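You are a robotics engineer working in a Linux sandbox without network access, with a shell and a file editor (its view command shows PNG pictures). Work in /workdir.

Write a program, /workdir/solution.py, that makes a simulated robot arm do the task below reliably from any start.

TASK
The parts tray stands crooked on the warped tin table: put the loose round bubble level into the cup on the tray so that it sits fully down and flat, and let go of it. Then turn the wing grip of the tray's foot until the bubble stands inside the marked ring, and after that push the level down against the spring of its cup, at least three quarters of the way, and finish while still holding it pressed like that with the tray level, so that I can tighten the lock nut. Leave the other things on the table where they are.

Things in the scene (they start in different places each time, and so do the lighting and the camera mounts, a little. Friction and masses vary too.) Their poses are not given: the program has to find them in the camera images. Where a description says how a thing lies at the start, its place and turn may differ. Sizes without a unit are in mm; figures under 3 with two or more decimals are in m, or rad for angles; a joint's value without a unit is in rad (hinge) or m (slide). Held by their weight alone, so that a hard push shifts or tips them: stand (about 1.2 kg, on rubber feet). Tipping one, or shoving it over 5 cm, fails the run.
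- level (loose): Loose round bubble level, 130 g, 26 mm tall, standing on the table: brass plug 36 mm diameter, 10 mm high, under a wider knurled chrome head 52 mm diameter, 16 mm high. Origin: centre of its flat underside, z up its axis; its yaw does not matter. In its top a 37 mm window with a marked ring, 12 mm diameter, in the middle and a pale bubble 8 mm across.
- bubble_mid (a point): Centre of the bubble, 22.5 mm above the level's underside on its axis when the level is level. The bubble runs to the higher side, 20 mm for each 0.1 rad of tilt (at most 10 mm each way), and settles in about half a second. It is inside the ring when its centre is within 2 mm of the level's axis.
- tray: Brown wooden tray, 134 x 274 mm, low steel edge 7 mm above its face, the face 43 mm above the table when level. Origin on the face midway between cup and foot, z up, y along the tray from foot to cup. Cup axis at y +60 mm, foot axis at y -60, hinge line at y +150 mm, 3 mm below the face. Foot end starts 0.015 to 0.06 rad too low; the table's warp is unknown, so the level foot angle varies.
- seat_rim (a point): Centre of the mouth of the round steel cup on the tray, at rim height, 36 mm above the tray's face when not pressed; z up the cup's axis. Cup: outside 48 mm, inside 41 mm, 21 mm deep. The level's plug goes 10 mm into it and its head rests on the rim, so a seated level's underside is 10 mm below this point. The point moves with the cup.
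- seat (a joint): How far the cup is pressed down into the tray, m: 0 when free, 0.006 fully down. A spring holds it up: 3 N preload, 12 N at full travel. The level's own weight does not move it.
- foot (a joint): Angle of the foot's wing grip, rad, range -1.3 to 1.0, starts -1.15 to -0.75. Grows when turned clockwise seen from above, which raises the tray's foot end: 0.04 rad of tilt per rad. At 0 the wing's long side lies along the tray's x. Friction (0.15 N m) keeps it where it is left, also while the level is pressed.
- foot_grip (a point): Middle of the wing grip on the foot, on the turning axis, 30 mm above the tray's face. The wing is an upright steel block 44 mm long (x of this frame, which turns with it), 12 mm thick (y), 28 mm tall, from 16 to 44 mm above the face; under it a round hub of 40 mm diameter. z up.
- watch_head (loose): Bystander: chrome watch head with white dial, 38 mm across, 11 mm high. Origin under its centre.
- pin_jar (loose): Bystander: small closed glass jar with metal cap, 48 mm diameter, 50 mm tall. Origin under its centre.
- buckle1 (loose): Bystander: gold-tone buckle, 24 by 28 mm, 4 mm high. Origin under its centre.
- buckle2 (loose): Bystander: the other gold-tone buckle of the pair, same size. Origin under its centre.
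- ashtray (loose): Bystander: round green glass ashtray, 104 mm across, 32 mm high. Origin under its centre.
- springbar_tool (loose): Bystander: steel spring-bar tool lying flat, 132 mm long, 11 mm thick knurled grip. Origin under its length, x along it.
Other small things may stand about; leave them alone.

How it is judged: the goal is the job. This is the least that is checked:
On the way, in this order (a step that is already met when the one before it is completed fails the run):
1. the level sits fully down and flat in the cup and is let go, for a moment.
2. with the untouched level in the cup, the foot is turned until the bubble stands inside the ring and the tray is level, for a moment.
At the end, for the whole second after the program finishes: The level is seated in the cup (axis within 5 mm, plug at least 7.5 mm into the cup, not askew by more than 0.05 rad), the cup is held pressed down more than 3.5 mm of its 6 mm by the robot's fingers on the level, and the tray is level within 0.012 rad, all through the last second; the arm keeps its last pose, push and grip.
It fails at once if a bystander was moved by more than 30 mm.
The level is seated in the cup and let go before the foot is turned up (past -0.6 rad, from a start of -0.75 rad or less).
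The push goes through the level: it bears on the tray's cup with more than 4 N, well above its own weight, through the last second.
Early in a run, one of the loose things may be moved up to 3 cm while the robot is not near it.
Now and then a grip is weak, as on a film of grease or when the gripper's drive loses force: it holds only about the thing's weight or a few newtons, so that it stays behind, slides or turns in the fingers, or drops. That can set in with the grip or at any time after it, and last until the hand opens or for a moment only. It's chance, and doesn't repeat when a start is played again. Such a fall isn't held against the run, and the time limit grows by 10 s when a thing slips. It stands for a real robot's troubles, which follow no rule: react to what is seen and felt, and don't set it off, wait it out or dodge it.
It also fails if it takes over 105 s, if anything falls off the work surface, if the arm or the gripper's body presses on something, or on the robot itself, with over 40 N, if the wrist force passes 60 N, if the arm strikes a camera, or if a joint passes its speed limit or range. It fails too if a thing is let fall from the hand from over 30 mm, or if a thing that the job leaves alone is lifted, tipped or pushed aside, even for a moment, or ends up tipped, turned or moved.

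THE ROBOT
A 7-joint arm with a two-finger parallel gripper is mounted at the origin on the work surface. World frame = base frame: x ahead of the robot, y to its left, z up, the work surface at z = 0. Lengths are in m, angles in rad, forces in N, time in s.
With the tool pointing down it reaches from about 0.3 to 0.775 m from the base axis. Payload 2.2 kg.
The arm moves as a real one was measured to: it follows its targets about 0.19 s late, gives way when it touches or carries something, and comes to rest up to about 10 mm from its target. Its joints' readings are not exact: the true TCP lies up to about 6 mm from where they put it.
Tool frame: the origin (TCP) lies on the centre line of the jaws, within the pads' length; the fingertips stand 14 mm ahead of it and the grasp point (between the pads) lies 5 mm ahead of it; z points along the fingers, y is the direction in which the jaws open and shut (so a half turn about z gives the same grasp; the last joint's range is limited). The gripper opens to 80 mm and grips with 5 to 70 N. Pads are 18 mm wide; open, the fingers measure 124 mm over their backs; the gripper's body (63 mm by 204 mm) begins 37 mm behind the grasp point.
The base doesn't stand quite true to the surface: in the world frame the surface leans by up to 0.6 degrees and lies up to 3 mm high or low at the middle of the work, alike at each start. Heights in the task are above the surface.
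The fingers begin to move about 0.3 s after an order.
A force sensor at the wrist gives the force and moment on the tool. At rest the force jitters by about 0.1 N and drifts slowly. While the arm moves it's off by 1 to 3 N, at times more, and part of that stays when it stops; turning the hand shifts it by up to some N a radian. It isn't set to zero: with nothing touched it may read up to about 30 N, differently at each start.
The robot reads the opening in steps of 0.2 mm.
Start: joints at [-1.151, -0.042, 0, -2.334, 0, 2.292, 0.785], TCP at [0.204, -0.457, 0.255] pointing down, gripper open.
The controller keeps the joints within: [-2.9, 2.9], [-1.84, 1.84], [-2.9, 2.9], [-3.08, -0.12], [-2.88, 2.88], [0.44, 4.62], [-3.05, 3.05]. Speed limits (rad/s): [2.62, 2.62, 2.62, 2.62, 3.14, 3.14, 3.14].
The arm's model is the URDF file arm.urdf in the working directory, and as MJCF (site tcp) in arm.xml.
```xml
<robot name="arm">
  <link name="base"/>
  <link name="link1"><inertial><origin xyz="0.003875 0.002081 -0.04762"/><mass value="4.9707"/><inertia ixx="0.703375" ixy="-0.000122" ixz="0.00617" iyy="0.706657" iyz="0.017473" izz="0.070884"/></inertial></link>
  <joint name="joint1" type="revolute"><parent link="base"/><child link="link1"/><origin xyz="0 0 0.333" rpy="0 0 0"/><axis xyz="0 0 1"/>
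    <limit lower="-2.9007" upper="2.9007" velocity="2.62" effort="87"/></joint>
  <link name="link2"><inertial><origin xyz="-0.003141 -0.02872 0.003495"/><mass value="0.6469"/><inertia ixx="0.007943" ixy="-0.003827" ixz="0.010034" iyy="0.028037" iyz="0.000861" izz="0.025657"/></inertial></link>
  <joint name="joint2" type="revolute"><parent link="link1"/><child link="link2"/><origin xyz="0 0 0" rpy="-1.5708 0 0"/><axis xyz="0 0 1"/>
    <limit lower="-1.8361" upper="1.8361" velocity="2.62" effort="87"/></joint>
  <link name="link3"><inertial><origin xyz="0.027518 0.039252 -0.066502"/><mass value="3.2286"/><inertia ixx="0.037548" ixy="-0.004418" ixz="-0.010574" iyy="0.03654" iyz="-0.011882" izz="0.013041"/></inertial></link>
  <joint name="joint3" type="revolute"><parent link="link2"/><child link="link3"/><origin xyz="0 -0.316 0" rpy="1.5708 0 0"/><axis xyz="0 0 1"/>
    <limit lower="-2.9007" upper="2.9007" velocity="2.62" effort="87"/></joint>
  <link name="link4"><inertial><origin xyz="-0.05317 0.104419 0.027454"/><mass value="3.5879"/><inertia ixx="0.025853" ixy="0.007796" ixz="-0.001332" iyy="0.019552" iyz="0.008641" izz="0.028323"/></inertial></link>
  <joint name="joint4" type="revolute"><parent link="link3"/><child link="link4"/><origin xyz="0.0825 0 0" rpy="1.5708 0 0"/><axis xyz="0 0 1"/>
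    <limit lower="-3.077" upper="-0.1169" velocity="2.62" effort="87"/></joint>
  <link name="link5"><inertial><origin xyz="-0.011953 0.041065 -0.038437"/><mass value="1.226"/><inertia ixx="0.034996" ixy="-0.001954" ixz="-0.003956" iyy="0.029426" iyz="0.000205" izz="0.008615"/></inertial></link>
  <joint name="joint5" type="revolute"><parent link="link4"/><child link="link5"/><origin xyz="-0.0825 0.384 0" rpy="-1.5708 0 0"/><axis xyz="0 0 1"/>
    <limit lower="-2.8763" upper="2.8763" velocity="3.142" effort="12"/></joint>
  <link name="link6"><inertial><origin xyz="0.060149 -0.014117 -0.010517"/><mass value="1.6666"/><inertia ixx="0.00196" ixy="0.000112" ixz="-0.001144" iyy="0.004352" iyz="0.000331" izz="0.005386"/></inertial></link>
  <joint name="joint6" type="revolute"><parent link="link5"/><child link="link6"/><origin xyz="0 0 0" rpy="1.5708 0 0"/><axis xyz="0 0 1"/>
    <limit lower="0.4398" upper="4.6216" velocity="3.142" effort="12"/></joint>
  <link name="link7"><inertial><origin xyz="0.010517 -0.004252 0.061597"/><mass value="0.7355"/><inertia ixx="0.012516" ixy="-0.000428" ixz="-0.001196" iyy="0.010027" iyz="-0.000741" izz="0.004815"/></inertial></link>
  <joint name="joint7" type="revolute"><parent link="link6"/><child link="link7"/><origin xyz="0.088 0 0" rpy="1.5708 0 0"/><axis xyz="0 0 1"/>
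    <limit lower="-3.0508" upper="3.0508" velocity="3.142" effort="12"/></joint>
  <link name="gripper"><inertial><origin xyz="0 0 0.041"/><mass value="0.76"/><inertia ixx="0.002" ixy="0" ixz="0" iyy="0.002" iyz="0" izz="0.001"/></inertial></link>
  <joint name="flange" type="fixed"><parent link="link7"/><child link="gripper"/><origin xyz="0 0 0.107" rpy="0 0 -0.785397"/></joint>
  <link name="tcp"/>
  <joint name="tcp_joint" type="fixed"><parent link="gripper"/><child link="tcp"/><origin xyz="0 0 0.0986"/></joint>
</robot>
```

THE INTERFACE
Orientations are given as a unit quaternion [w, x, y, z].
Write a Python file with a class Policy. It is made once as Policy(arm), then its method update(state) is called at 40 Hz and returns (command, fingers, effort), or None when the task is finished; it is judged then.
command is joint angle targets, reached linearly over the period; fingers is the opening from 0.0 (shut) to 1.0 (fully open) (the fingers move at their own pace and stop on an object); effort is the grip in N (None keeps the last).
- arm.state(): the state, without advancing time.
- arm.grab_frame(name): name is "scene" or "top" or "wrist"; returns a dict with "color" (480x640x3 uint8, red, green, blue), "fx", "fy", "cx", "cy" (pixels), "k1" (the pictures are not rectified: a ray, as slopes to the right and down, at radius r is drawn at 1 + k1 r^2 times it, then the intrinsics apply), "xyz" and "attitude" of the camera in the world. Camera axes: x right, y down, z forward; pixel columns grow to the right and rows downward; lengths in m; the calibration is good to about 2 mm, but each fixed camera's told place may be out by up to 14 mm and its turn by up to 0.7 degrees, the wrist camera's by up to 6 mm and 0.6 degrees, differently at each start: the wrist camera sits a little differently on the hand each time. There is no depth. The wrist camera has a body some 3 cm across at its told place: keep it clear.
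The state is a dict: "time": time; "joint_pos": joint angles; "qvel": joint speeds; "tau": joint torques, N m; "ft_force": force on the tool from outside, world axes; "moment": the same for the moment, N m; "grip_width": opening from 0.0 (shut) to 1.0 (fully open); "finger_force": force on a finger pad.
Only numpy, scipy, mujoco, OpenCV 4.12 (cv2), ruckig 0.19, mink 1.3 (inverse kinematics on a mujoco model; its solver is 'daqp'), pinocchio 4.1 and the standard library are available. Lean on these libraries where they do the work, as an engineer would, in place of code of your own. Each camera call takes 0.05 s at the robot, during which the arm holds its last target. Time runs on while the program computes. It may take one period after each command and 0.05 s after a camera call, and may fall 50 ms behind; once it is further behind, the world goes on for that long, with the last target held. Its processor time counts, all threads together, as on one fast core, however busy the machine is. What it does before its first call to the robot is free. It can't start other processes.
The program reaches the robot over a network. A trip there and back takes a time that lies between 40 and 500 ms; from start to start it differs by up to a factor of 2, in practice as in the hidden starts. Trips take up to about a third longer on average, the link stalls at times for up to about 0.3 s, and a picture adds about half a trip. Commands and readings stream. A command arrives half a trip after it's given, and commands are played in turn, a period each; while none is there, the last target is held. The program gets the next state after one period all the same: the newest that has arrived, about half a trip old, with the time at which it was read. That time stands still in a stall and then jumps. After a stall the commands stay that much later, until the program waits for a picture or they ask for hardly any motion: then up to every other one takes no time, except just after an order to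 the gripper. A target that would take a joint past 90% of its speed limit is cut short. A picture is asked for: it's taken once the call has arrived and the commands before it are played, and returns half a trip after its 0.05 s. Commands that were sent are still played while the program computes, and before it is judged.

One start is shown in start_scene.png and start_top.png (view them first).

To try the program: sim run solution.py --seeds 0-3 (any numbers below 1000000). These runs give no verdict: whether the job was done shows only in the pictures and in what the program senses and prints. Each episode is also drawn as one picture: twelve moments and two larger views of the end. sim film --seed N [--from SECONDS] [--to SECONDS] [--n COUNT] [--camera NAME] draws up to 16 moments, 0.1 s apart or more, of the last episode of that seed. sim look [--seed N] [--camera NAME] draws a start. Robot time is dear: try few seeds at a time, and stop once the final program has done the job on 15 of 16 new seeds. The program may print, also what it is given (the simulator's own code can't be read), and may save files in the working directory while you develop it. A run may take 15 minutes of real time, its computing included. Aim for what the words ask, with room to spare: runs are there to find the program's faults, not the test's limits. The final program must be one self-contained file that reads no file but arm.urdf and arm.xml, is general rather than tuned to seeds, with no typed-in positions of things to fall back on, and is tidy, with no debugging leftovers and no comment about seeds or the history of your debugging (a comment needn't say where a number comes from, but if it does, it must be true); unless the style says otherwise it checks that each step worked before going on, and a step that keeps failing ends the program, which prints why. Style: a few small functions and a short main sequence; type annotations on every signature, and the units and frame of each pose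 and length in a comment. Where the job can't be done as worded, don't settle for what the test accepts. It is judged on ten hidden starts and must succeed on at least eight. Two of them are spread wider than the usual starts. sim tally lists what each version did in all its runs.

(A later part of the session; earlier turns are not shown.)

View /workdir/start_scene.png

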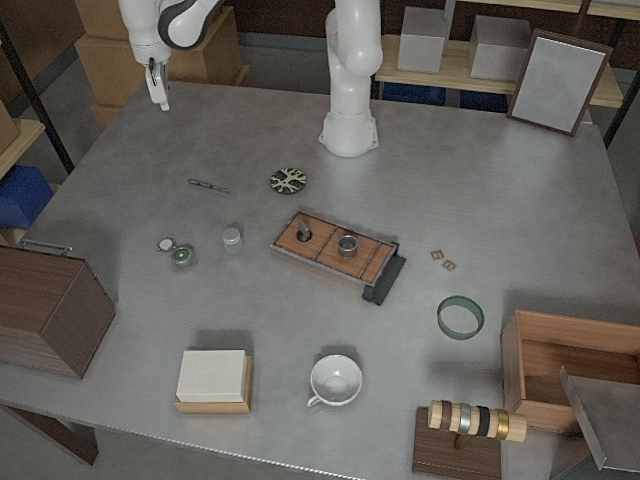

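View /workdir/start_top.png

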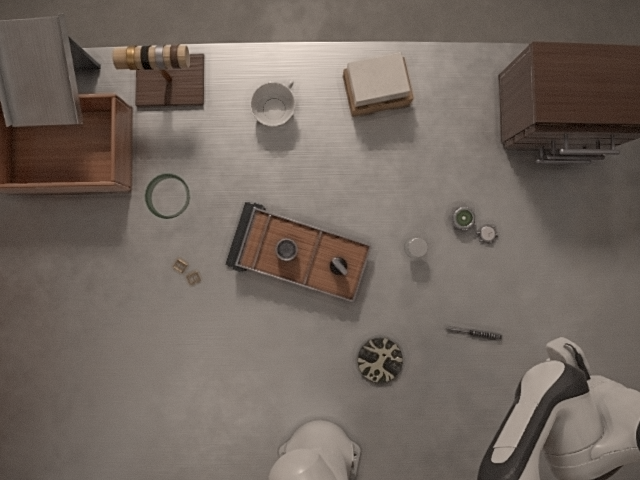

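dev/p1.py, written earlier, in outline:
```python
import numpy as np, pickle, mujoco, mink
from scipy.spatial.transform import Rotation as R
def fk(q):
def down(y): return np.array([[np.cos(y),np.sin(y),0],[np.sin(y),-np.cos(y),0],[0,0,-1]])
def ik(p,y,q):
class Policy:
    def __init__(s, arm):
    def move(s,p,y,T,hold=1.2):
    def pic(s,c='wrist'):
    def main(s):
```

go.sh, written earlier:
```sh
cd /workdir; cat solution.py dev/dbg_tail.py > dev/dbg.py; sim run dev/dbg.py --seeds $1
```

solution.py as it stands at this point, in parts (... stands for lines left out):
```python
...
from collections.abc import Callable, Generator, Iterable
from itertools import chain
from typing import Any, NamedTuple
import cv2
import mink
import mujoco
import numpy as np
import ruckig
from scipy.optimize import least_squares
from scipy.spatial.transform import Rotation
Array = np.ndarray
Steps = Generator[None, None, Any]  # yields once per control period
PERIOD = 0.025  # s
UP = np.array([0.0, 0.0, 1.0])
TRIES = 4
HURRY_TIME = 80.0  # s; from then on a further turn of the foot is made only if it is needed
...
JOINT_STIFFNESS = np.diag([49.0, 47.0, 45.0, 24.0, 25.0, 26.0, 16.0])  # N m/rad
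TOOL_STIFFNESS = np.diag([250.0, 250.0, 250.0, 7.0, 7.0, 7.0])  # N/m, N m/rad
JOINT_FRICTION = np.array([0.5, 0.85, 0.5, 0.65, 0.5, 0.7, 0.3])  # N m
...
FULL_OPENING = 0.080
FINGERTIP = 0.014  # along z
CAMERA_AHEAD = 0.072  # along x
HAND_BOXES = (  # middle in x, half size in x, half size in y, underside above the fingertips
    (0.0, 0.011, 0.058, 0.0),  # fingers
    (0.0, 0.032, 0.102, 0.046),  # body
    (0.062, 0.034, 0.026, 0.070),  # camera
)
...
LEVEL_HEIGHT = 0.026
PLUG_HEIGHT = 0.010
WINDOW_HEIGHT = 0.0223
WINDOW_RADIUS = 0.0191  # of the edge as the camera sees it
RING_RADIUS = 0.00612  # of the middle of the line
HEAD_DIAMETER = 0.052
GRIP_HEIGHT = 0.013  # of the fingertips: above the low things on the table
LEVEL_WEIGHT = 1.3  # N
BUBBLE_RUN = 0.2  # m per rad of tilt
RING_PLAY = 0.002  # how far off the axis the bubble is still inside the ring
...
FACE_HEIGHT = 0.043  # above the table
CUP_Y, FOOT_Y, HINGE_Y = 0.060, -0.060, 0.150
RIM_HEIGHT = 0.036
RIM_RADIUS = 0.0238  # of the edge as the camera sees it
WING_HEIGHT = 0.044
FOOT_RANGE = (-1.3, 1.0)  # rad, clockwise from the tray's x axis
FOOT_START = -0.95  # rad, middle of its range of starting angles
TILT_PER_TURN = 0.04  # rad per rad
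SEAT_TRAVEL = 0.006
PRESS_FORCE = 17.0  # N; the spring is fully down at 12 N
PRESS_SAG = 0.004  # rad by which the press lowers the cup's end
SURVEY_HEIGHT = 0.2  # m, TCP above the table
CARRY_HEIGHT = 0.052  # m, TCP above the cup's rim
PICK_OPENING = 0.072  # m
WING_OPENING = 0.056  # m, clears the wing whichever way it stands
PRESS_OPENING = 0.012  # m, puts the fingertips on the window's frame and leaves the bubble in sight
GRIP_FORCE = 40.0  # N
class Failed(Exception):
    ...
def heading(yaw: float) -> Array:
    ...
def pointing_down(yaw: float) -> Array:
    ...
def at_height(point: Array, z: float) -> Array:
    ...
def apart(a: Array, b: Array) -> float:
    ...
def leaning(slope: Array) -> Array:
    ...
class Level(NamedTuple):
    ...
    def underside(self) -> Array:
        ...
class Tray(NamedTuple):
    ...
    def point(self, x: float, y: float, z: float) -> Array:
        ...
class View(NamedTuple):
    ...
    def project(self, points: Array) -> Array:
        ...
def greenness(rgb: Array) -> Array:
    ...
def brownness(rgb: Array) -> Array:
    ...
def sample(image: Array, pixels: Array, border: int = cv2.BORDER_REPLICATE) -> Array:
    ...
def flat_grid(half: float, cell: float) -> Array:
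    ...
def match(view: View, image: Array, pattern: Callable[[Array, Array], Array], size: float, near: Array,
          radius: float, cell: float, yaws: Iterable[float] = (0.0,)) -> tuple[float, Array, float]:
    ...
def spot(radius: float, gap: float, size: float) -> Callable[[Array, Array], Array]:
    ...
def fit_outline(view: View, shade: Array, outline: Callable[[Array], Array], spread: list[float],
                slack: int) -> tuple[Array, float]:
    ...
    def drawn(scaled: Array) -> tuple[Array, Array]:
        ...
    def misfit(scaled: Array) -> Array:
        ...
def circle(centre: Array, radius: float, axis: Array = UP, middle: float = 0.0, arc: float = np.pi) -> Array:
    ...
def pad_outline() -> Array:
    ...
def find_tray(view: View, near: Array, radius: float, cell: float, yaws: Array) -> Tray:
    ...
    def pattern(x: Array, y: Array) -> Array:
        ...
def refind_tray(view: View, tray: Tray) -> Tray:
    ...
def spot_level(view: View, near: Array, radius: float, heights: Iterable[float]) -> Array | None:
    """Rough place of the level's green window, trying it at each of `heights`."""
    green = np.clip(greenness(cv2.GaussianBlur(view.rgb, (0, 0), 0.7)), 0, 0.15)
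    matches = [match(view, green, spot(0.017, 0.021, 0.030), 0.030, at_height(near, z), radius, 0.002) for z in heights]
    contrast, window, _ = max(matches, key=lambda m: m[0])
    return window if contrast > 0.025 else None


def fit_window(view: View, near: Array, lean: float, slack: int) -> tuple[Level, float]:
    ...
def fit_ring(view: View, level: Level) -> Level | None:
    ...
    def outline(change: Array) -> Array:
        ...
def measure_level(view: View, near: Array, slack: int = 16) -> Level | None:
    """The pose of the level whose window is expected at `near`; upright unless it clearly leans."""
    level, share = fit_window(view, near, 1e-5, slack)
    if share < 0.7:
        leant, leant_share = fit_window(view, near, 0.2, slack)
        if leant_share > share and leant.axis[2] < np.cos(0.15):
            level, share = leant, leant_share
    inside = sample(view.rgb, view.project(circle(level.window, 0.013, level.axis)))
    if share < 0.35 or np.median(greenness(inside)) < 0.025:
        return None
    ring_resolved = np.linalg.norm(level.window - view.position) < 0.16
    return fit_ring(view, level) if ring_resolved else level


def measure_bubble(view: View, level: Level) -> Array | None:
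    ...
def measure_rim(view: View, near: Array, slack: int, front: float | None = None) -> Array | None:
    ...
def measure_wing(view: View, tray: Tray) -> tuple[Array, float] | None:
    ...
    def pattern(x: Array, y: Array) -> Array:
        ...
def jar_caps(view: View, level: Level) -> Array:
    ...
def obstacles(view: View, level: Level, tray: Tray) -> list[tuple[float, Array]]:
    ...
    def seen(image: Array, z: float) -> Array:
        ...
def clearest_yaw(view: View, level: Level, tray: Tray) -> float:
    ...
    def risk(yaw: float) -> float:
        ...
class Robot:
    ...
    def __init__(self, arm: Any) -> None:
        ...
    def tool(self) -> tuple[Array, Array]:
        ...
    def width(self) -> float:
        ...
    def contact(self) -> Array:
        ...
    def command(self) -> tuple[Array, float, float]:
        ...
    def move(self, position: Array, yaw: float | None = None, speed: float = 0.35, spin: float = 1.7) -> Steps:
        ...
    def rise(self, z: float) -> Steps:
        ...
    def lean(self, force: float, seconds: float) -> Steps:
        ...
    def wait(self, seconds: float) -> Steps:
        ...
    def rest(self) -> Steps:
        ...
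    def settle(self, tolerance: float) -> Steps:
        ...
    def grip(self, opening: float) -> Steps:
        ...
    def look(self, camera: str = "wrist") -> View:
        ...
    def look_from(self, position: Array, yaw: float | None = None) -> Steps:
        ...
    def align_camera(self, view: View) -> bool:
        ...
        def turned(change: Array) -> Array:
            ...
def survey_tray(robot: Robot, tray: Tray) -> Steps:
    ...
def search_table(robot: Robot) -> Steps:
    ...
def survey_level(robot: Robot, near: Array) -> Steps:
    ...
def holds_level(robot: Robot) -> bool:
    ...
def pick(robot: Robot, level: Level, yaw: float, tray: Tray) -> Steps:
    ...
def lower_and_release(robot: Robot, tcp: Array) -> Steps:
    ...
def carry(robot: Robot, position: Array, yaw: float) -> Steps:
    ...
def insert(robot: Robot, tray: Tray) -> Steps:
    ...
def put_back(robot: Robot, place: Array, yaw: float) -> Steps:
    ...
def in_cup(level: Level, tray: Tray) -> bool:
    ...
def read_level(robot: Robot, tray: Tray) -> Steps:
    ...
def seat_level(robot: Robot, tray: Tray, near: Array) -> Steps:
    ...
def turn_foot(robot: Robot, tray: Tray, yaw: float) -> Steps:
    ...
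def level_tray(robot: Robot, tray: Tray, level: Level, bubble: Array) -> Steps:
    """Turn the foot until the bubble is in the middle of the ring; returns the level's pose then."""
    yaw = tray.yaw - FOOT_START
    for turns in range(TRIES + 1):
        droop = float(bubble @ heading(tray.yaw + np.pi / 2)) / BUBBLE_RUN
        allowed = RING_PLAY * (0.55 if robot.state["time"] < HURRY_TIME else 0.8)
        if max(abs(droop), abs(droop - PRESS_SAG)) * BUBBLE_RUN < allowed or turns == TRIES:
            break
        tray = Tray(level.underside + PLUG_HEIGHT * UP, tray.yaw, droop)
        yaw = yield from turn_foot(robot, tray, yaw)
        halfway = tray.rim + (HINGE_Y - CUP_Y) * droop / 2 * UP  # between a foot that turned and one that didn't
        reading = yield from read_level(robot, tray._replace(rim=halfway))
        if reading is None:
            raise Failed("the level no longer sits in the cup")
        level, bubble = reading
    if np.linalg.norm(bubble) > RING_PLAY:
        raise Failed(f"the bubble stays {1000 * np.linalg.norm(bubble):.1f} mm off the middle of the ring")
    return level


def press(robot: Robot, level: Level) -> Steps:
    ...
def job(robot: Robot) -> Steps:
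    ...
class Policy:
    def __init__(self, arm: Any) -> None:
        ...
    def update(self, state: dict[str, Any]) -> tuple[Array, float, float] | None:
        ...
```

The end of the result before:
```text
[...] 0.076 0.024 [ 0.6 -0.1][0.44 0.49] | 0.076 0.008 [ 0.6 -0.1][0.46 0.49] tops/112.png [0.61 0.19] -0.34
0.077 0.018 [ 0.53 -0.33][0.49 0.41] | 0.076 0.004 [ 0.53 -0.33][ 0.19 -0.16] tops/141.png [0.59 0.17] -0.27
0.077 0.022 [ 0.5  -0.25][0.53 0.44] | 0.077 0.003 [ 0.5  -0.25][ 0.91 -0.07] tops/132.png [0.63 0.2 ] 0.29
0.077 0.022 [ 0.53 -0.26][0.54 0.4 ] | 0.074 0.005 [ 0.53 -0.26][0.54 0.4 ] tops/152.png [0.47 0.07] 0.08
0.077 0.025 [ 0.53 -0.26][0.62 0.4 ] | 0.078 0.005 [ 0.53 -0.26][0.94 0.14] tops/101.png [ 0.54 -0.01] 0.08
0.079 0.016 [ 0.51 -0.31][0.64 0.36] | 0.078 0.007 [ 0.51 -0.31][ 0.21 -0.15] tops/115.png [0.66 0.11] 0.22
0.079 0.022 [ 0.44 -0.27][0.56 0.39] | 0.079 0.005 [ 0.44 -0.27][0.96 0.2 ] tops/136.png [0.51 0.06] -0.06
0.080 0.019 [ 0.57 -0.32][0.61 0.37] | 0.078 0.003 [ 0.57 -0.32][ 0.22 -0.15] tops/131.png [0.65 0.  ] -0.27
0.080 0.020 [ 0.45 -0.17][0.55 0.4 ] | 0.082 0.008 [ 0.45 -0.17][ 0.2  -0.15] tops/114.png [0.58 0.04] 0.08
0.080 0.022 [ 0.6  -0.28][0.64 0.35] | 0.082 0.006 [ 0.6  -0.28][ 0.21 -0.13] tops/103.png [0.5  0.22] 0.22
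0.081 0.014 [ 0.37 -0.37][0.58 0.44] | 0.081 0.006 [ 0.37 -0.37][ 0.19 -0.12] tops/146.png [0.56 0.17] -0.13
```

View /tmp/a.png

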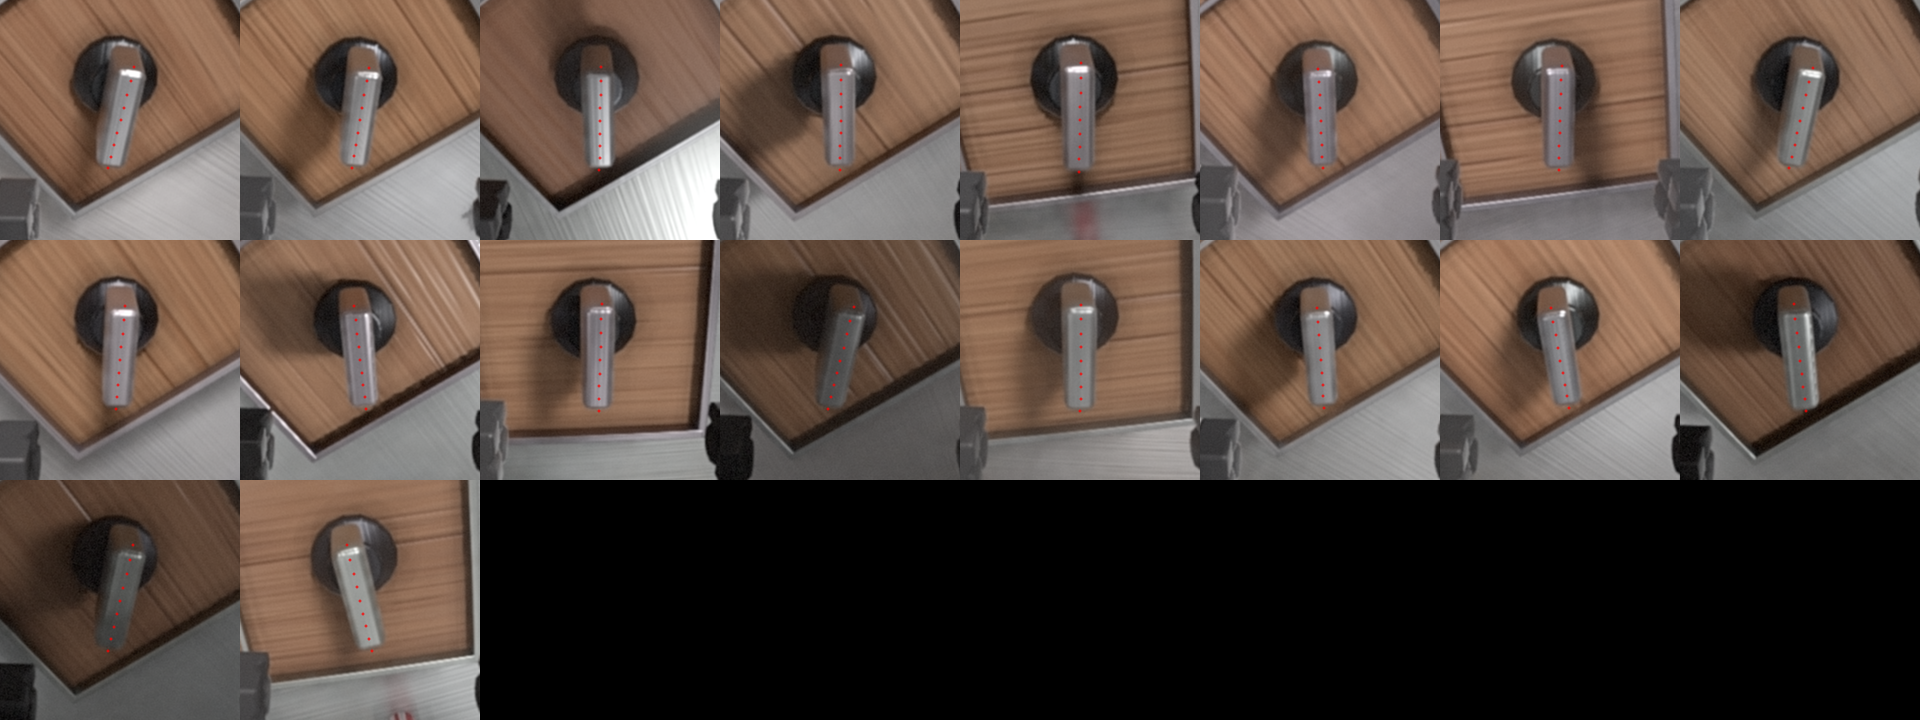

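```bash
cd /workdir; python - <<'E'
exec(open('dev/ed.py').read())
rep('''(0, 0), 0.7)), 0, 0.15)
''','''(0, 0), 0.7)), 0, 0.15)
    green = cv2.morphologyEx(green, cv2.MORPH_CLOSE, np.ones((5, 5)))  # fills in the bubble
    green = cv2.morphologyEx(green, cv2.MORPH_OPEN, cv2.getStructuringElement(cv2.MORPH_ELLIPSE, (11, 11)))  # thin glass
''')
rep("contrast > 0.025","contrast > 0.013")
rep("np.median(greenness(inside)) < 0.025","np.median(greenness(inside)) < 0.02")
rep('''off the middle of the ring")
''','''off the middle of the ring")
    print(f"The bubble is {1000 * np.linalg.norm(bubble):.1f} mm off the middle of the ring.")
''')
save()
E
bash dev/go.sh 116,110,120,108,111,112 2>&1| grep -v -e 'settle -> True' -e 'grip ->' -e jar_caps -e lower_and_release\ -\>\ True -e 'insert ->' -e turn_foot
```

```text
seed 116: ran (47.41 s, 1.23 s of it while the program computed)
  peaks (forces smoothed over 0.04 s; joint_speed as a share of its limit): {'wrist_N': 18.34, 'joint_speed': 0.57}
  printed:
      0.2 find_tray T[413.1 276.9  79. ] yaw 0.29 droop 0.000 [0.78]
      0.2 spot_level [ 445.2 -260.6   22.3] [0.026]
      1.0 align [1.5 2.3 1.3] [0.79] trip 0.21
      4.7 find_tray T[423.7 261.8  79. ] yaw 0.35 droop 0.000 [0.763]
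      4.7 measure_rim [424.5 260.6  78.2] [0.95]
      8.1 spot_level [ 459.2 -254.6   22.3] [0.089, 0.085, 0.075, 0.062, 0.05]
      8.1 measure_level L[ 457.9 -255.5   21.2] ax[-0.  0.] [1.0]
      8.1 clearest_yaw -0.809 []
     11.4 spot_level [ 455.9 -253.5   21.2] [0.09]
     11.4 measure_level L[ 456.9 -254.9   21.9] ax[-0.  0.] [0.95, 1.0]
     15.7 pick -> True tcp [ 464.3 -260.   119.7] err [  7.4  -5.1 -10.5] F [-0.4 -0.3  0.6] w 50.5
     18.8 find_tray T[424.5 260.6  79. ] yaw 0.35 droop 0.000 [0.545]
     18.8 measure_rim [424.2 258.2  78.2] [0.97]
     18.8 measure_level L[425.4 261.  122.7] ax[0. 0.] [0.71, 1.0]
     18.8 measure_bubble [-0.6 -1.8  0. ] [0.824]
     26.7 measure_level L[422.7 258.8  93. ] ax[0. 0.] [1.0, 0.85]
     26.7 measure_bubble [-2.6  7.6  0. ] [0.676]
     29.1 measure_wing ([462.3 146.   83.9], 1.248) [0.291, 0.291]
     40.2 measure_level L[422.2 260.1  96.4] ax[0. 0.] [1.0, 1.0]
     40.2 measure_bubble [-0.2  0.8  0. ] [0.731]
    The bubble is 0.8 mm off the middle of the ring.
    Holding the level 7.7 mm down with 19 N.
     45.6 press -> None tcp [422.  260.7 106.3] err [-0.2  0.6 -1.7] F [ 1.   0.7 18.6] w 12.1
    data/run_17992203777.pkl
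seed 110: ran (50.33 s, 1.3 s of it while the program computed)
  peaks (forces smoothed over 0.04 s; joint_speed as a share of its limit): {'wrist_N': 19.89, 'joint_speed': 0.56}
  printed:
      0.3 find_tray T[542.3 230.2  79. ] yaw 0.01 droop 0.000 [0.867]
      0.3 spot_level [ 678.8 -142.8   22.3] [0.064]
      1.0 align [-1.1 -6.8  2.7] [0.88] trip 0.25
      4.7 find_tray T[569.9 230.2  79. ] yaw 0.05 droop 0.000 [0.716]
      4.7 measure_rim [572.6 229.4  79.3] [1.0]
      7.6 spot_level [ 710.8 -144.8   22.3] [0.085, 0.082, 0.072, 0.059, 0.048]
      7.6 measure_level L[ 710.1 -145.1   21.7] ax[-0. -0.] [1.0]
      7.6 clearest_yaw 0.298 []
     10.6 spot_level [ 708.1 -145.1   21.7] [0.083]
     10.6 measure_level L[ 709.2 -144.6   22.9] ax[-0. -0.] [0.93, 1.0]
     15.7 pick -> True tcp [ 715.9 -144.7  134.8] err [ 6.8 -0.1  3.5] F [-0.2  0.4 -0.8] w 50.5
     18.5 find_tray T[558.6 207.4  79. ] yaw 0.05 droop 0.000 [0.459]
     20.4 find_tray T[559.8 207.5  79. ] yaw 0.03 droop 0.000 [0.574]
     20.4 measure_rim [560.3 206.5  79.3] [0.93]
     20.4 measure_level L[559.7 209.4 128.2] ax[-0.  0.] [0.7, 0.96]
     20.4 measure_bubble [-0.6 -1.   0. ] [0.826]
     29.1 measure_level L[558.7 207.1  91.9] ax[-0. -0.] [1.0, 0.82]
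     29.1 measure_bubble [0.  7.6 0. ] [0.704]
     31.6 measure_wing ([561.2  88.   83. ], 0.808) [0.418, 0.427]
     41.5 measure_level L[558.5 210.3  95.8] ax[-0. -0.] [1.0, 1.0]
     41.5 measure_bubble [0.2 0.8 0. ] [0.757]
    The bubble is 0.8 mm off the middle of the ring.
    Holding the level 7.9 mm down with 19 N.
     48.5 press -> None tcp [558.  210.6 105.7] err [-0.5  0.4 -1.9] F [-0.4 -0.2 18.7] w 12.1
    data/run_17992203826.pkl
seed 120: ran (45.95 s, 1.17 s of it while the program computed)
  peaks (forces smoothed over 0.04 s; joint_speed as a share of its limit): {'wrist_N': 21.9, 'joint_speed': 0.52}
  printed:
      0.3 find_tray T[696.8 166.3  79. ] yaw 0.08 droop 0.000 [0.794]
      0.3 spot_level [ 622.5 -232.5   22.3] [0.066]
      1.0 align [ 1.7 -1.6 -0.7] [0.91] trip 0.22
      4.6 find_tray T[677.3 165.9  79. ] yaw 0.14 droop 0.000 [0.801]
      4.6 measure_rim [677.3 164.1  76.7] [1.0]
      7.4 spot_level [ 626.5 -222.5   22.3] [0.088, 0.084, 0.074, 0.061, 0.05]
      7.4 measure_level L[ 625.9 -222.5   19.3] ax[-0. -0.] [1.0]
      7.4 clearest_yaw 0.058 []
     10.1 spot_level [ 623.9 -220.5   19.3] [0.088]
     10.1 measure_level L[ 625.9 -221.7   22.4] ax[-0. -0.] [0.99, 1.0]
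     14.4 pick -> True tcp [ 632.7 -223.9  131.9] err [ 6.7 -2.3  3.2] F [-0.5  0.1 -0.3] w 50.7
     17.2 find_tray T[677.3 164.1  79. ] yaw 0.14 droop 0.000 [0.577]
     17.2 measure_rim [677.  163.2  76.7] [0.95]
     17.2 measure_level L[676.9 164.7 125.5] ax[-0.  0.] [0.69, 0.91, 0.97]
     17.2 measure_bubble [-0.4 -0.6  0. ] [0.843]
     24.7 measure_level L[677.3 164.   91.2] ax[-0. -0.] [1.0, 0.87]
     24.7 measure_bubble [-0.8  8.4  0. ] [0.711]
     27.1 measure_wing ([690.5  45.5  81.9], 1.058) [0.253, 0.256]
     37.5 measure_level L[677.7 166.3  94.9] ax[-0.  0.] [1.0, 1.0]
     37.5 measure_bubble [0.2 0.8 0. ] [0.769]
    The bubble is 0.8 mm off the middle of the ring.
    Holding the level 7.7 mm down with 18 N.
     44.2 press -> None tcp [677.1 166.6 104.9] err [-0.6  0.3 -1.7] F [-1.5 -0.2 18.1] w 12.1
    data/run_17992203775.pkl
seed 108: ran (48.32 s, 1.23 s of it while the program computed)
  peaks (forces smoothed over 0.04 s; joint_speed as a share of its limit): {'wrist_N': 21.16, 'joint_speed': 0.55}
  printed:
      0.2 find_tray T[605.9 155.4  79. ] yaw -0.13 droop 0.000 [0.774]
      0.2 spot_level [ 530.  -467.1   22.3] [0.066]
      0.9 align [-0.7 -5.6 -2.9] [0.84] trip 0.19
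      4.2 find_tray T[606.3 163.7  79. ] yaw -0.07 droop 0.000 [0.638]
      4.2 measure_rim [607.3 161.1  76.7] [1.0]
      7.7 spot_level [ 512.  -477.1   22.3] [0.054, 0.051, 0.044, 0.036, 0.029]
      7.7 measure_level L[ 510.9 -476.2   21.6] ax[-0. -0.] [1.0]
      7.7 clearest_yaw -0.050 []
     10.3 spot_level [ 508.9 -474.2   21.6] [0.064]
     10.3 measure_level L[ 510.6 -474.4   21.6] ax[-0. -0.] [0.96, 1.0]
     14.6 pick -> True tcp [ 515.5 -478.7  134.2] err [ 4.9 -4.3  5.5] F [ 0.1 -0.6 -0.2] w 50.4
     17.9 find_tray T[605.3 161.1  79. ] yaw -0.07 droop 0.000 [0.479]
     17.9 measure_rim [607.3 159.7  76.7] [0.93]
     17.9 measure_level L[609.  161.7 125.1] ax[-0.  0.] [0.69, 0.76, 1.0]
     17.9 measure_bubble [-1.  -1.4  0. ] [0.721]
     25.7 measure_level L[605.8 160.5  89.3] ax[-0. -0.] [1.0, 0.99]
     25.7 measure_bubble [ 1. 10.  0.] [0.645]
     28.1 measure_wing ([595.8  41.2  79. ], 1.068) [0.281, 0.285]
     39.3 measure_level L[606.2 163.   94.3] ax[-0.  0.] [1.0, 1.0]
     39.3 measure_bubble [0.4 1.  0. ] [0.678]
    The bubble is 1.1 mm off the middle of the ring.
    Holding the level 7.0 mm down with 19 N.
     46.6 press -> None tcp [605.9 163.1 105. ] err [-0.3  0.  -1. ] F [-0.9  1.  19.2] w 12.1
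    data/run_17992203792.pkl
seed 111: ran (47.14 s, 0.94 s of it while the program computed)
  peaks (forces smoothed over 0.04 s; joint_speed as a share of its limit): {'wrist_N': 20.08, 'joint_speed': 0.56}
  printed:
      0.3 find_tray T[562.   98.3  79. ] yaw 0.08 droop 0.000 [0.813]
      0.3 spot_level [ 440.7 -124.5   22.3] [0.078]
      0.8 align [-1.6 -4.6  1.2] [0.81] trip 0.22
      3.9 find_tray T[589.3 109.7  79. ] yaw 0.16 droop 0.000 [0.692]
      3.9 measure_rim [591.7 107.1  77.1] [1.0]
      6.3 spot_level [ 446.7 -112.5   22.3] [0.062, 0.058, 0.05, 0.041, 0.033]
      6.3 measure_level L[ 446.3 -111.5   20.4] ax[-0. -0.] [1.0]
      6.3 clearest_yaw 0.955 []
      9.7 spot_level [ 444.3 -111.5   20.4] [0.066]
      9.7 measure_level L[ 445.9 -110.7   22.7] ax[-0.  0.] [0.91, 0.99]
     15.1 pick -> True tcp [ 452.7 -112.6  128.6] err [ 6.8 -1.9 -0.5] F [0.3 0.4 0.6] w 50.5
     17.3 find_tray T[590.9 107.3  79. ] yaw 0.14 droop 0.000 [0.556]
     17.3 measure_rim [592.4 105.1  77.1] [0.76]
     17.3 measure_level L[594.  106.8 126.6] ax[-0. -0.] [0.75, 0.99]
     17.3 measure_bubble [-0.8 -1.4  0. ] [0.797]
     25.4 measure_level L[590.4 105.5  89.5] ax[-0. -0.] [1.0, 0.96]
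     25.4 measure_bubble [-1.   9.8  0. ] [0.684]
     27.8 measure_wing ([605.8 -12.4  79.2], 1.238) [0.299, 0.299]
     38.4 measure_level L[590.  107.8  94.6] ax[-0.  0.] [0.99, 1.0]
     38.4 measure_bubble [0.2 1.  0. ] [0.706]
    The bubble is 1.0 mm off the middle of the ring.
    Holding the level 7.7 mm down with 19 N.
     45.4 press -> None tcp [590.1 108.2 104.7] err [ 0.2  0.4 -1.7] F [-0.6  0.  18.6] w 12.1
    data/run_17992204540.pkl
seed 112: ran (45.53 s, 1.21 s of it while the program computed)
  peaks (forces smoothed over 0.04 s; joint_speed as a share of its limit): {'wrist_N': 21.33, 'joint_speed': 0.67}
  printed:
      0.2 find_tray T[579.7 219.5  79. ] yaw -0.34 droop 0.000 [0.755]
      0.2 spot_level [582.6 -81.1  22.3] [0.077]
      0.8 align [-4.  -2.3  1.9] [0.91] trip 0.18
      4.2 find_tray T[611.4 212.2  79. ] yaw -0.30 droop 0.000 [0.667]
      4.2 measure_rim [612.6 210.6  79.2] [1.0]
      6.7 spot_level [586.6 -97.1  22.3] [0.083, 0.079, 0.07, 0.057, 0.046]
      6.7 measure_level L[584.5 -98.3  19. ] ax[-0. -0.] [1.0]
      6.7 clearest_yaw 1.333 []
     10.1 spot_level [582.5 -98.3  19. ] [0.079]
     10.1 measure_level L[583.5 -96.4  23.1] ax[-0.  0.] [1.0, 1.0]
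     15.1 pick -> True tcp [592.  -97.5 117.8] err [  8.5  -1.1 -13.4] F [ 0.3 -0.  -0.1] w 50.5
     17.8 find_tray T[612.6 210.6  79. ] yaw -0.30 droop 0.000 [0.576]
     17.8 measure_rim [612.6 208.3  79.2] [0.94]
     17.8 measure_level L[614.9 210.  129.6] ax[-0. -0.] [0.68, 0.86, 0.83]
     17.8 measure_bubble [-1.4 -2.   0. ] [0.727]
     24.6 measure_level L[611.7 209.5  91.4] ax[-0. -0.] [1.0, 0.88]
     24.6 measure_bubble [3.2 8.4 0. ] [0.699]
     26.9 measure_wing ([573.5  96.3  81.7], 0.618) [0.417, 0.42]
     36.6 measure_level L[613.2 212.   95.7] ax[-0. -0.] [1.0, 1.0]
     36.6 measure_bubble [0.6 0.6 0. ] [0.732]
    The bubble is 0.8 mm off the middle of the ring.
    Holding the level 7.8 mm down with 19 N.
     43.8 press -> None tcp [613.5 212.3 105.5] err [ 0.4  0.3 -1.8] F [-1.4 -0.2 18.8] w 12.1
    data/run_17992204523.pkl
seed 108 drawn, picture: /workdir/pics/film_23_108.png
seed 110 drawn, picture: /workdir/pics/film_23_110.png
seed 111 drawn, picture: /workdir/pics/film_23_111.png
seed 112 drawn, picture: /workdir/pics/film_23_112.png
seed 116 drawn, picture: /workdir/pics/film_23_116.png
seed 120 drawn, picture: /workdir/pics/film_23_120.png
6 run
```

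```bash
cd /workdir; ls data/run_* | wc -l; python dev/t4.py 14 20; cat > dev/t11.py <<'E'
import pickle,sys,glob; sys.path.insert(0,'dev')
from p1 import *
np.set_printoptions(precision=1,suppress=True,linewidth=170)
for n in sorted(glob.glob('data/run_*'))[11:]:
    l,fr,ev=pickle.load(open(n,'rb'))
    P=np.array([fk(x[0]['joint_pos'])[0] for x in l])*1e3; C=np.array([x[2][:3] for x in l])*1e3; F=np.array([x[0]['ft_force'] for x in l]); W=np.array([x[0]['grip_width']*80 for x in l])
    k=np.nonzero((abs(W-50.5)<.5)&(C[:,2]>80)&(C[:,2]<100)&(P[:,2]<C[:,2]+15)&(P[:,1]>-50))[0]
    k=k[P[k,2]>C[k,2]+5]
    f0=F[k[0]-25:k[0]-15].mean(0)
    w=np.nonzero((W<13)&(W>11)&(P[:,2]<92))[0]
    print(n[-10:-4],'entry xy err',np.abs((P-C)[k,:2]).max(0),'F',np.abs((F[k]-f0).mean(0)),'| wing max F',np.abs(F[w]-F[w[0]-15]).max(0))
E
python dev/t11.py
```

View /tmp/a.png

```bash
cd /workdir; sed -n '/^# -* the job/,$p' solution.py; awk 'length>120{print FILENAME": "FNR}' solution.py; wc -l solution.py
```

```text
20
196827 entry xy err [0.8 0.1] F [0.1 0.1 0. ] | wing max F [2.7 2.2 1.9]
197982 entry xy err [0.6 0.4] F [0.2 0.1 0.2] | wing max F [2.3 3.  3.4]
199132 entry xy err [0.7 0.2] F [0.  0.  0.1] | wing max F [2.1 3.2 4.5]
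203775 entry xy err [0.4 0.3] F [0.  0.  0.3] | wing max F [3.  3.8 3.8]
203777 entry xy err [0.8 0.7] F [0.1 0.1 0.3] | wing max F [3.3 1.5 4.2]
203792 entry xy err [1.  0.2] F [0.  0.1 0.1] | wing max F [2.7 2.9 4.6]
203826 entry xy err [1.  0.4] F [0.1 0.1 0. ] | wing max F [2.6 2.7 2.8]
204523 entry xy err [0.3 0.4] F [0.2 0.  0.2] | wing max F [3.5 4.  3.4]
204540 entry xy err [1.2 0.2] F [0.1 0.1 0.2] | wing max F [3.4 1.9 3.4]
```

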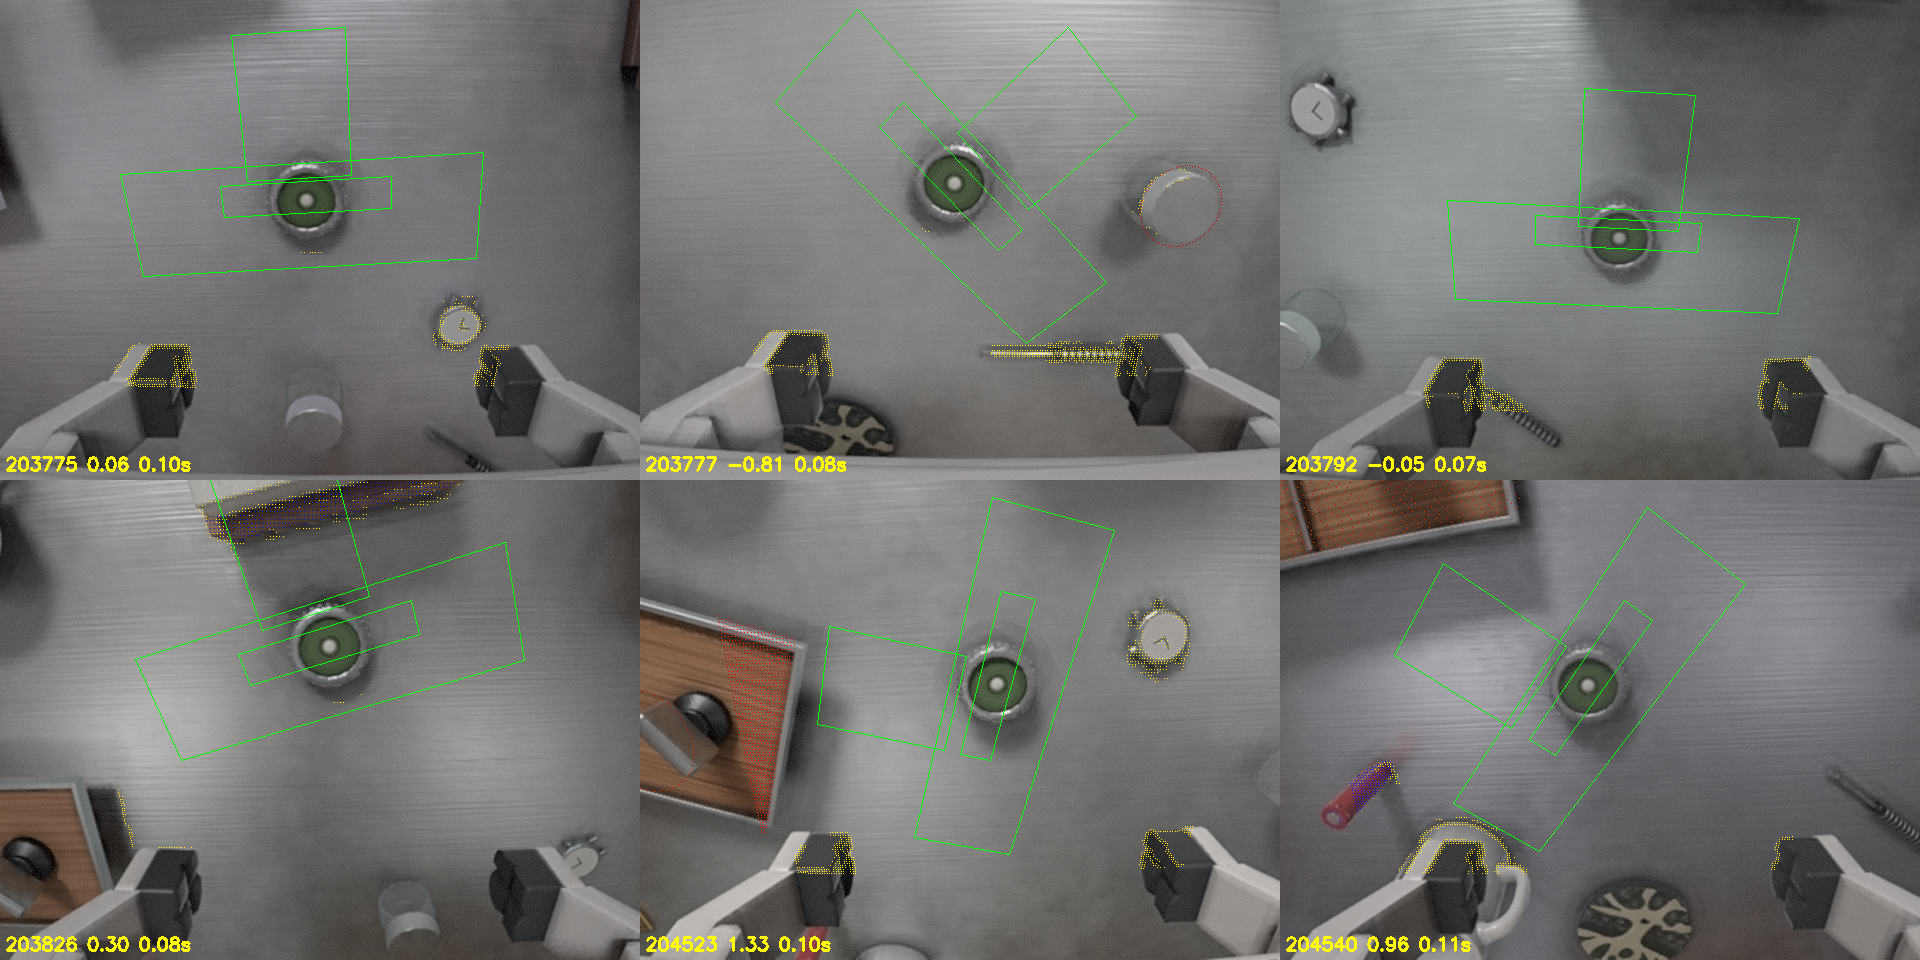

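```text
# ---------------------------------------------------------------- the job


def survey_tray(robot: Robot, tray: Tray) -> Steps:
    """Calibrate the wrist camera and measure the roughly known tray with it."""
    aligned = robot.align_camera(robot.look())
    for attempt in range(TRIES):
        above = at_height(tray.point(-0.04, 0.04 - 0.02 * attempt, 0), 0.17)
        view = yield from robot.look_from(above, tray.yaw)
        if not aligned:
            aligned = robot.align_camera(view)
            continue
        tray = refind_tray(view, tray)
        rim = measure_rim(view, tray.rim, 30)
        if rim is not None:
            return tray._replace(rim=rim)
    raise Failed("the cup could not be measured" if aligned else "the wrist camera does not show the finger pads")


def search_table(robot: Robot) -> Steps:
    """Rough place of the level in the top camera's picture, taken with the arm out of the way."""
    yield from robot.move(robot.home[:3], robot.home[3])
    view = robot.look("top")
    window = spot_level(view, view.position, 0.6, [WINDOW_HEIGHT + FACE_HEIGHT / 2])
    if window is None:
        raise Failed("the level is not in sight, or no longer stands upright")
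    return window


def survey_level(robot: Robot, near: Array) -> Steps:
    """The level's pose and the picture that it came from; looks first above `near`, then everywhere."""
    for attempt in range(3):
        yield from robot.rise(SURVEY_HEIGHT - 0.04)
        if attempt == 1:
            near = yield from search_table(robot)
        yaw = 0.5 * attempt
        view = yield from robot.look_from(at_height(near, SURVEY_HEIGHT), yaw)
        window = spot_level(view, near, 0.15, WINDOW_HEIGHT + np.arange(0, 0.09, 0.02))
        level = None if window is None else measure_level(view, window)
        if level is not None:
            return level, view
    raise Failed("the level's window could not be measured")


def holds_level(robot: Robot) -> bool:
    return abs(robot.width() - HEAD_DIAMETER) < 0.006


def pick(robot: Robot, level: Level, yaw: float, tray: Tray) -> Steps:
    """Grip the level's head and lift it above the tray's fittings; True if it came along."""
    robot.opening = PICK_OPENING
    yield from robot.move(at_height(level.window, SURVEY_HEIGHT - 0.01), yaw)
    view = yield from robot.look_from(level.window + 0.055 * UP)
    window = spot_level(view, level.window, 0.04, [level.window[2]])
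    level = None if window is None else measure_level(view, window)
    if level is None or apart(level.window, robot.pose) > 0.012:
        return False
    tcp = level.window + (GRIP_HEIGHT + FINGERTIP - WINDOW_HEIGHT) * UP
    yield from robot.move(tcp + 0.035 * UP)
    yield from robot.move(tcp, speed=0.06)
    if not (yield from robot.settle(0.002)):
        return False
    yield from robot.grip(0.0)
    if not holds_level(robot):
        return False
    yield from robot.lean(-LEVEL_WEIGHT, 0.1)
    yield from robot.rise(tray.rim[2] + CARRY_HEIGHT)
    yield from robot.wait(robot.trip)
    return holds_level(robot)


def lower_and_release(robot: Robot, tcp: Array) -> Steps:
    """Lower the held level until the TCP is at `tcp` and let go; False, still held, if it stops short."""
    yield from robot.move(tcp, speed=0.03)
    yield from robot.lean(1.0, 0.2)
    yield from robot.rest()
    arrived = robot.tool()[0][2] < tcp[2] + 0.005
    if arrived:
        yield from robot.grip(PICK_OPENING)
    yield from robot.lean(0.0 if arrived else -LEVEL_WEIGHT, 0.1)
    return arrived


def carry(robot: Robot, position: Array, yaw: float) -> Steps:
    """Move the held level; returns None, or where the TCP was when the level left the fingers."""
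    lost_at = None
    for _ in chain(robot.rise(position[2]), robot.move(position, yaw), robot.rest()):
        if lost_at is None and not holds_level(robot):
            lost_at = robot.tool()[0]
        yield
    return lost_at


def insert(robot: Robot, tray: Tray) -> Steps:
    """Put the held level into the cup and let go.

    Returns the tray as last seen, and where the level went (m), or None if it is still held.
    """
    for attempt in range(TRIES):
        lost_at = yield from carry(robot, tray.rim + (CARRY_HEIGHT + 0.003 * attempt) * UP, tray.yaw)
        if lost_at is not None:
            return tray, lost_at
        view, tcp = robot.look(), robot.tool()[0]
        seen = refind_tray(view, tray)
        rim = measure_rim(view, tray.rim, 24, tray.yaw) if apart(seen.rim, tray.rim) < 0.008 else None
        if rim is None:
            tray = seen._replace(rim=at_height(seen.rim, tray.rim[2]))
            continue
        tray = tray._replace(rim=rim)
        level = measure_level(view, tcp - 0.005 * UP, 50)
        bubble = level and measure_bubble(view, level)
        if bubble is None:
            continue
        if np.linalg.norm(bubble) > 0.009:  # it hangs askew
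            break
        on_rim = tcp + rim - level.underside
        yield from robot.move(on_rim + 0.006 * UP, speed=0.06)
        yield from robot.settle(0.0009)
        if (yield from lower_and_release(robot, on_rim - PLUG_HEIGHT * UP)):
            return tray, rim
    return tray, None


def put_back(robot: Robot, place: Array, yaw: float) -> Steps:
    """Stand the held level on the table at `place` (m) so that it can be gripped afresh; returns the place."""
    yield from carry(robot, at_height(place, robot.pose[2]), yaw)
    tcp = place + (GRIP_HEIGHT + FINGERTIP) * UP
    yield from robot.move(tcp + 0.03 * UP)
    yield from lower_and_release(robot, tcp)
    return place


def in_cup(level: Level, tray: Tray) -> bool:
    """Whether the level is upright, over the cup, and at the height at which its head rests on the rim."""
    too_high = level.underside[2] + PLUG_HEIGHT - tray.rim[2]
    return apart(level.window, tray.rim) < 0.02 and abs(too_high) < 0.004 and level.axis[2] > np.cos(0.15)


def read_level(robot: Robot, tray: Tray) -> Steps:
    """The level and its bubble's offset (m), seen from straight above; None unless it sits flat in the cup."""
    window = tray.rim + (WINDOW_HEIGHT - PLUG_HEIGHT) * UP
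    yield from robot.rise(window[2] + 0.04)
    for yaw in (tray.yaw, tray.yaw + 0.4):
        view = yield from robot.look_from(window + 0.05 * UP - (CAMERA_AHEAD - 0.008) * heading(yaw), yaw)
        level = measure_level(view, window, 50)
        bubble = measure_bubble(view, level) if level and in_cup(level, tray) else None
        if bubble is not None and abs(bubble @ heading(tray.yaw)) < 0.004:  # the hinge allows no sideways tilt
            return level, bubble
    return None


def seat_level(robot: Robot, tray: Tray, near: Array) -> Steps:
    """Bring the level from around `near` into the cup; returns the tray, the level and its bubble then."""
    start = None
    for _ in range(TRIES):
        level, view = yield from survey_level(robot, near)
        near, yaw = level.window, clearest_yaw(view, level, tray)
        start = start or (level.underside, yaw)
        if apart(near, tray.rim) < 0.01 and (reading := (yield from read_level(robot, tray))):
            return tray, *reading
        if (yield from pick(robot, level, yaw, tray)):
            tray, near = yield from insert(robot, tray)
            if near is None:
                near = yield from put_back(robot, *start)
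        if robot.opening == 0.0:
            robot.push = 0.0
            yield from robot.grip(PICK_OPENING)
        if apart(near, tray.rim) < 0.01 and (reading := (yield from read_level(robot, tray))):
            return tray, *reading
    raise Failed("the level could not be seated in the cup")


def turn_foot(robot: Robot, tray: Tray, yaw: float) -> Steps:
    """Turn the wing, expected at heading `yaw`, to take out the tray's droop; returns its new heading."""
    robot.opening = WING_OPENING
    view = yield from robot.look_from(at_height(tray.point(0, FOOT_Y, WING_HEIGHT), robot.pose[2]), yaw)
    wing = measure_wing(view, tray)
    if wing is None:
        return yaw - 0.3  # to look from another side next time
    top, yaw = wing
    tcp = top + (FINGERTIP - 0.019) * UP
    yield from robot.move(tcp + 0.03 * UP, yaw)
    yield from robot.move(tcp, speed=0.06)
    if not (yield from robot.settle(0.002)):
        return yaw
    yield from robot.grip(0.0)
    if abs(robot.width() - 0.012) < 0.004:
        yaw -= tray.droop / TILT_PER_TURN
        yield from robot.move(tcp + (HINGE_Y - FOOT_Y) * tray.droop * UP, yaw, spin=0.7)
        yield from robot.rest()
    yield from robot.grip(WING_OPENING)
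    return yaw


def level_tray(robot: Robot, tray: Tray, level: Level, bubble: Array) -> Steps:
    """Turn the foot until the bubble is in the middle of the ring; returns the level's pose then."""
    yaw = tray.yaw - FOOT_START
    for turns in range(TRIES + 1):
        droop = float(bubble @ heading(tray.yaw + np.pi / 2)) / BUBBLE_RUN
        allowed = RING_PLAY * (0.55 if robot.state["time"] < HURRY_TIME else 0.8)
        if max(abs(droop), abs(droop - PRESS_SAG)) * BUBBLE_RUN < allowed or turns == TRIES:
            break
        tray = Tray(level.underside + PLUG_HEIGHT * UP, tray.yaw, droop)
        yaw = yield from turn_foot(robot, tray, yaw)
        halfway = tray.rim + (HINGE_Y - CUP_Y) * droop / 2 * UP  # between a foot that turned and one that didn't
        reading = yield from read_level(robot, tray._replace(rim=halfway))
        if reading is None:
            raise Failed("the level no longer sits in the cup")
        level, bubble = reading
    if np.linalg.norm(bubble) > RING_PLAY:
        raise Failed(f"the bubble stays {1000 * np.linalg.norm(bubble):.1f} mm off the middle of the ring")
    print(f"The bubble is {1000 * np.linalg.norm(bubble):.1f} mm off the middle of the ring.")
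    return level


def press(robot: Robot, level: Level) -> Steps:
    """Push the level down with the fingertips until the cup's spring is fully down, and keep it there."""
    touch = level.window + (LEVEL_HEIGHT - WINDOW_HEIGHT + FINGERTIP) * UP
    robot.opening = PRESS_OPENING
    yield from robot.move(touch + 0.02 * UP)
    yield from robot.move(touch + 0.005 * UP, speed=0.06)
    yield from robot.settle(0.0015)
    yield from robot.grip(PRESS_OPENING)
    robot.free_force = robot.state["ft_force"]
    yield from robot.move(touch - SEAT_TRAVEL * UP, speed=0.02)
    force = 0.0
    for _ in range(TRIES):
        yield from robot.lean(min(robot.push + PRESS_FORCE - force, 1.5 * PRESS_FORCE), 1.0)
        yield from robot.rest()
        force, depth = robot.contact()[2], touch[2] - robot.tool()[0][2]
        if abs(force - PRESS_FORCE) < 2.5:
            break
    if force < PRESS_FORCE - 2.5 or depth < 0.75 * SEAT_TRAVEL:
        raise Failed(f"the level went down {1000 * depth:.1f} mm under {force:.0f} N")
    print(f"Holding the level {1000 * depth:.1f} mm down with {force:.0f} N.")


def job(robot: Robot) -> Steps:
    top = robot.look("top")
    tray = find_tray(top, top.position, 0.45, 0.005, np.arange(-np.pi, np.pi, 0.07))
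    near = spot_level(top, top.position, 0.6, [WINDOW_HEIGHT])
    if near is None:
        raise Failed("the level is not in sight")
    tray = yield from survey_tray(robot, tray)
    tray, level, bubble = yield from seat_level(robot, tray, near)
    level = yield from level_tray(robot, tray, level, bubble)
    yield from press(robot, level)


class Policy:
    def __init__(self, arm: Any) -> None:
        self.robot = Robot(arm)
        self.steps = job(self.robot)

    def update(self, state: dict[str, Any]) -> tuple[Array, float, float] | None:
        self.robot.state = state
        try:
            next(self.steps)
        except StopIteration:
            return None
        except Failed as reason:
            print(f"Stopped: {reason}.")
            return None
        return self.robot.command()
solution.py: 260
802 solution.py
```

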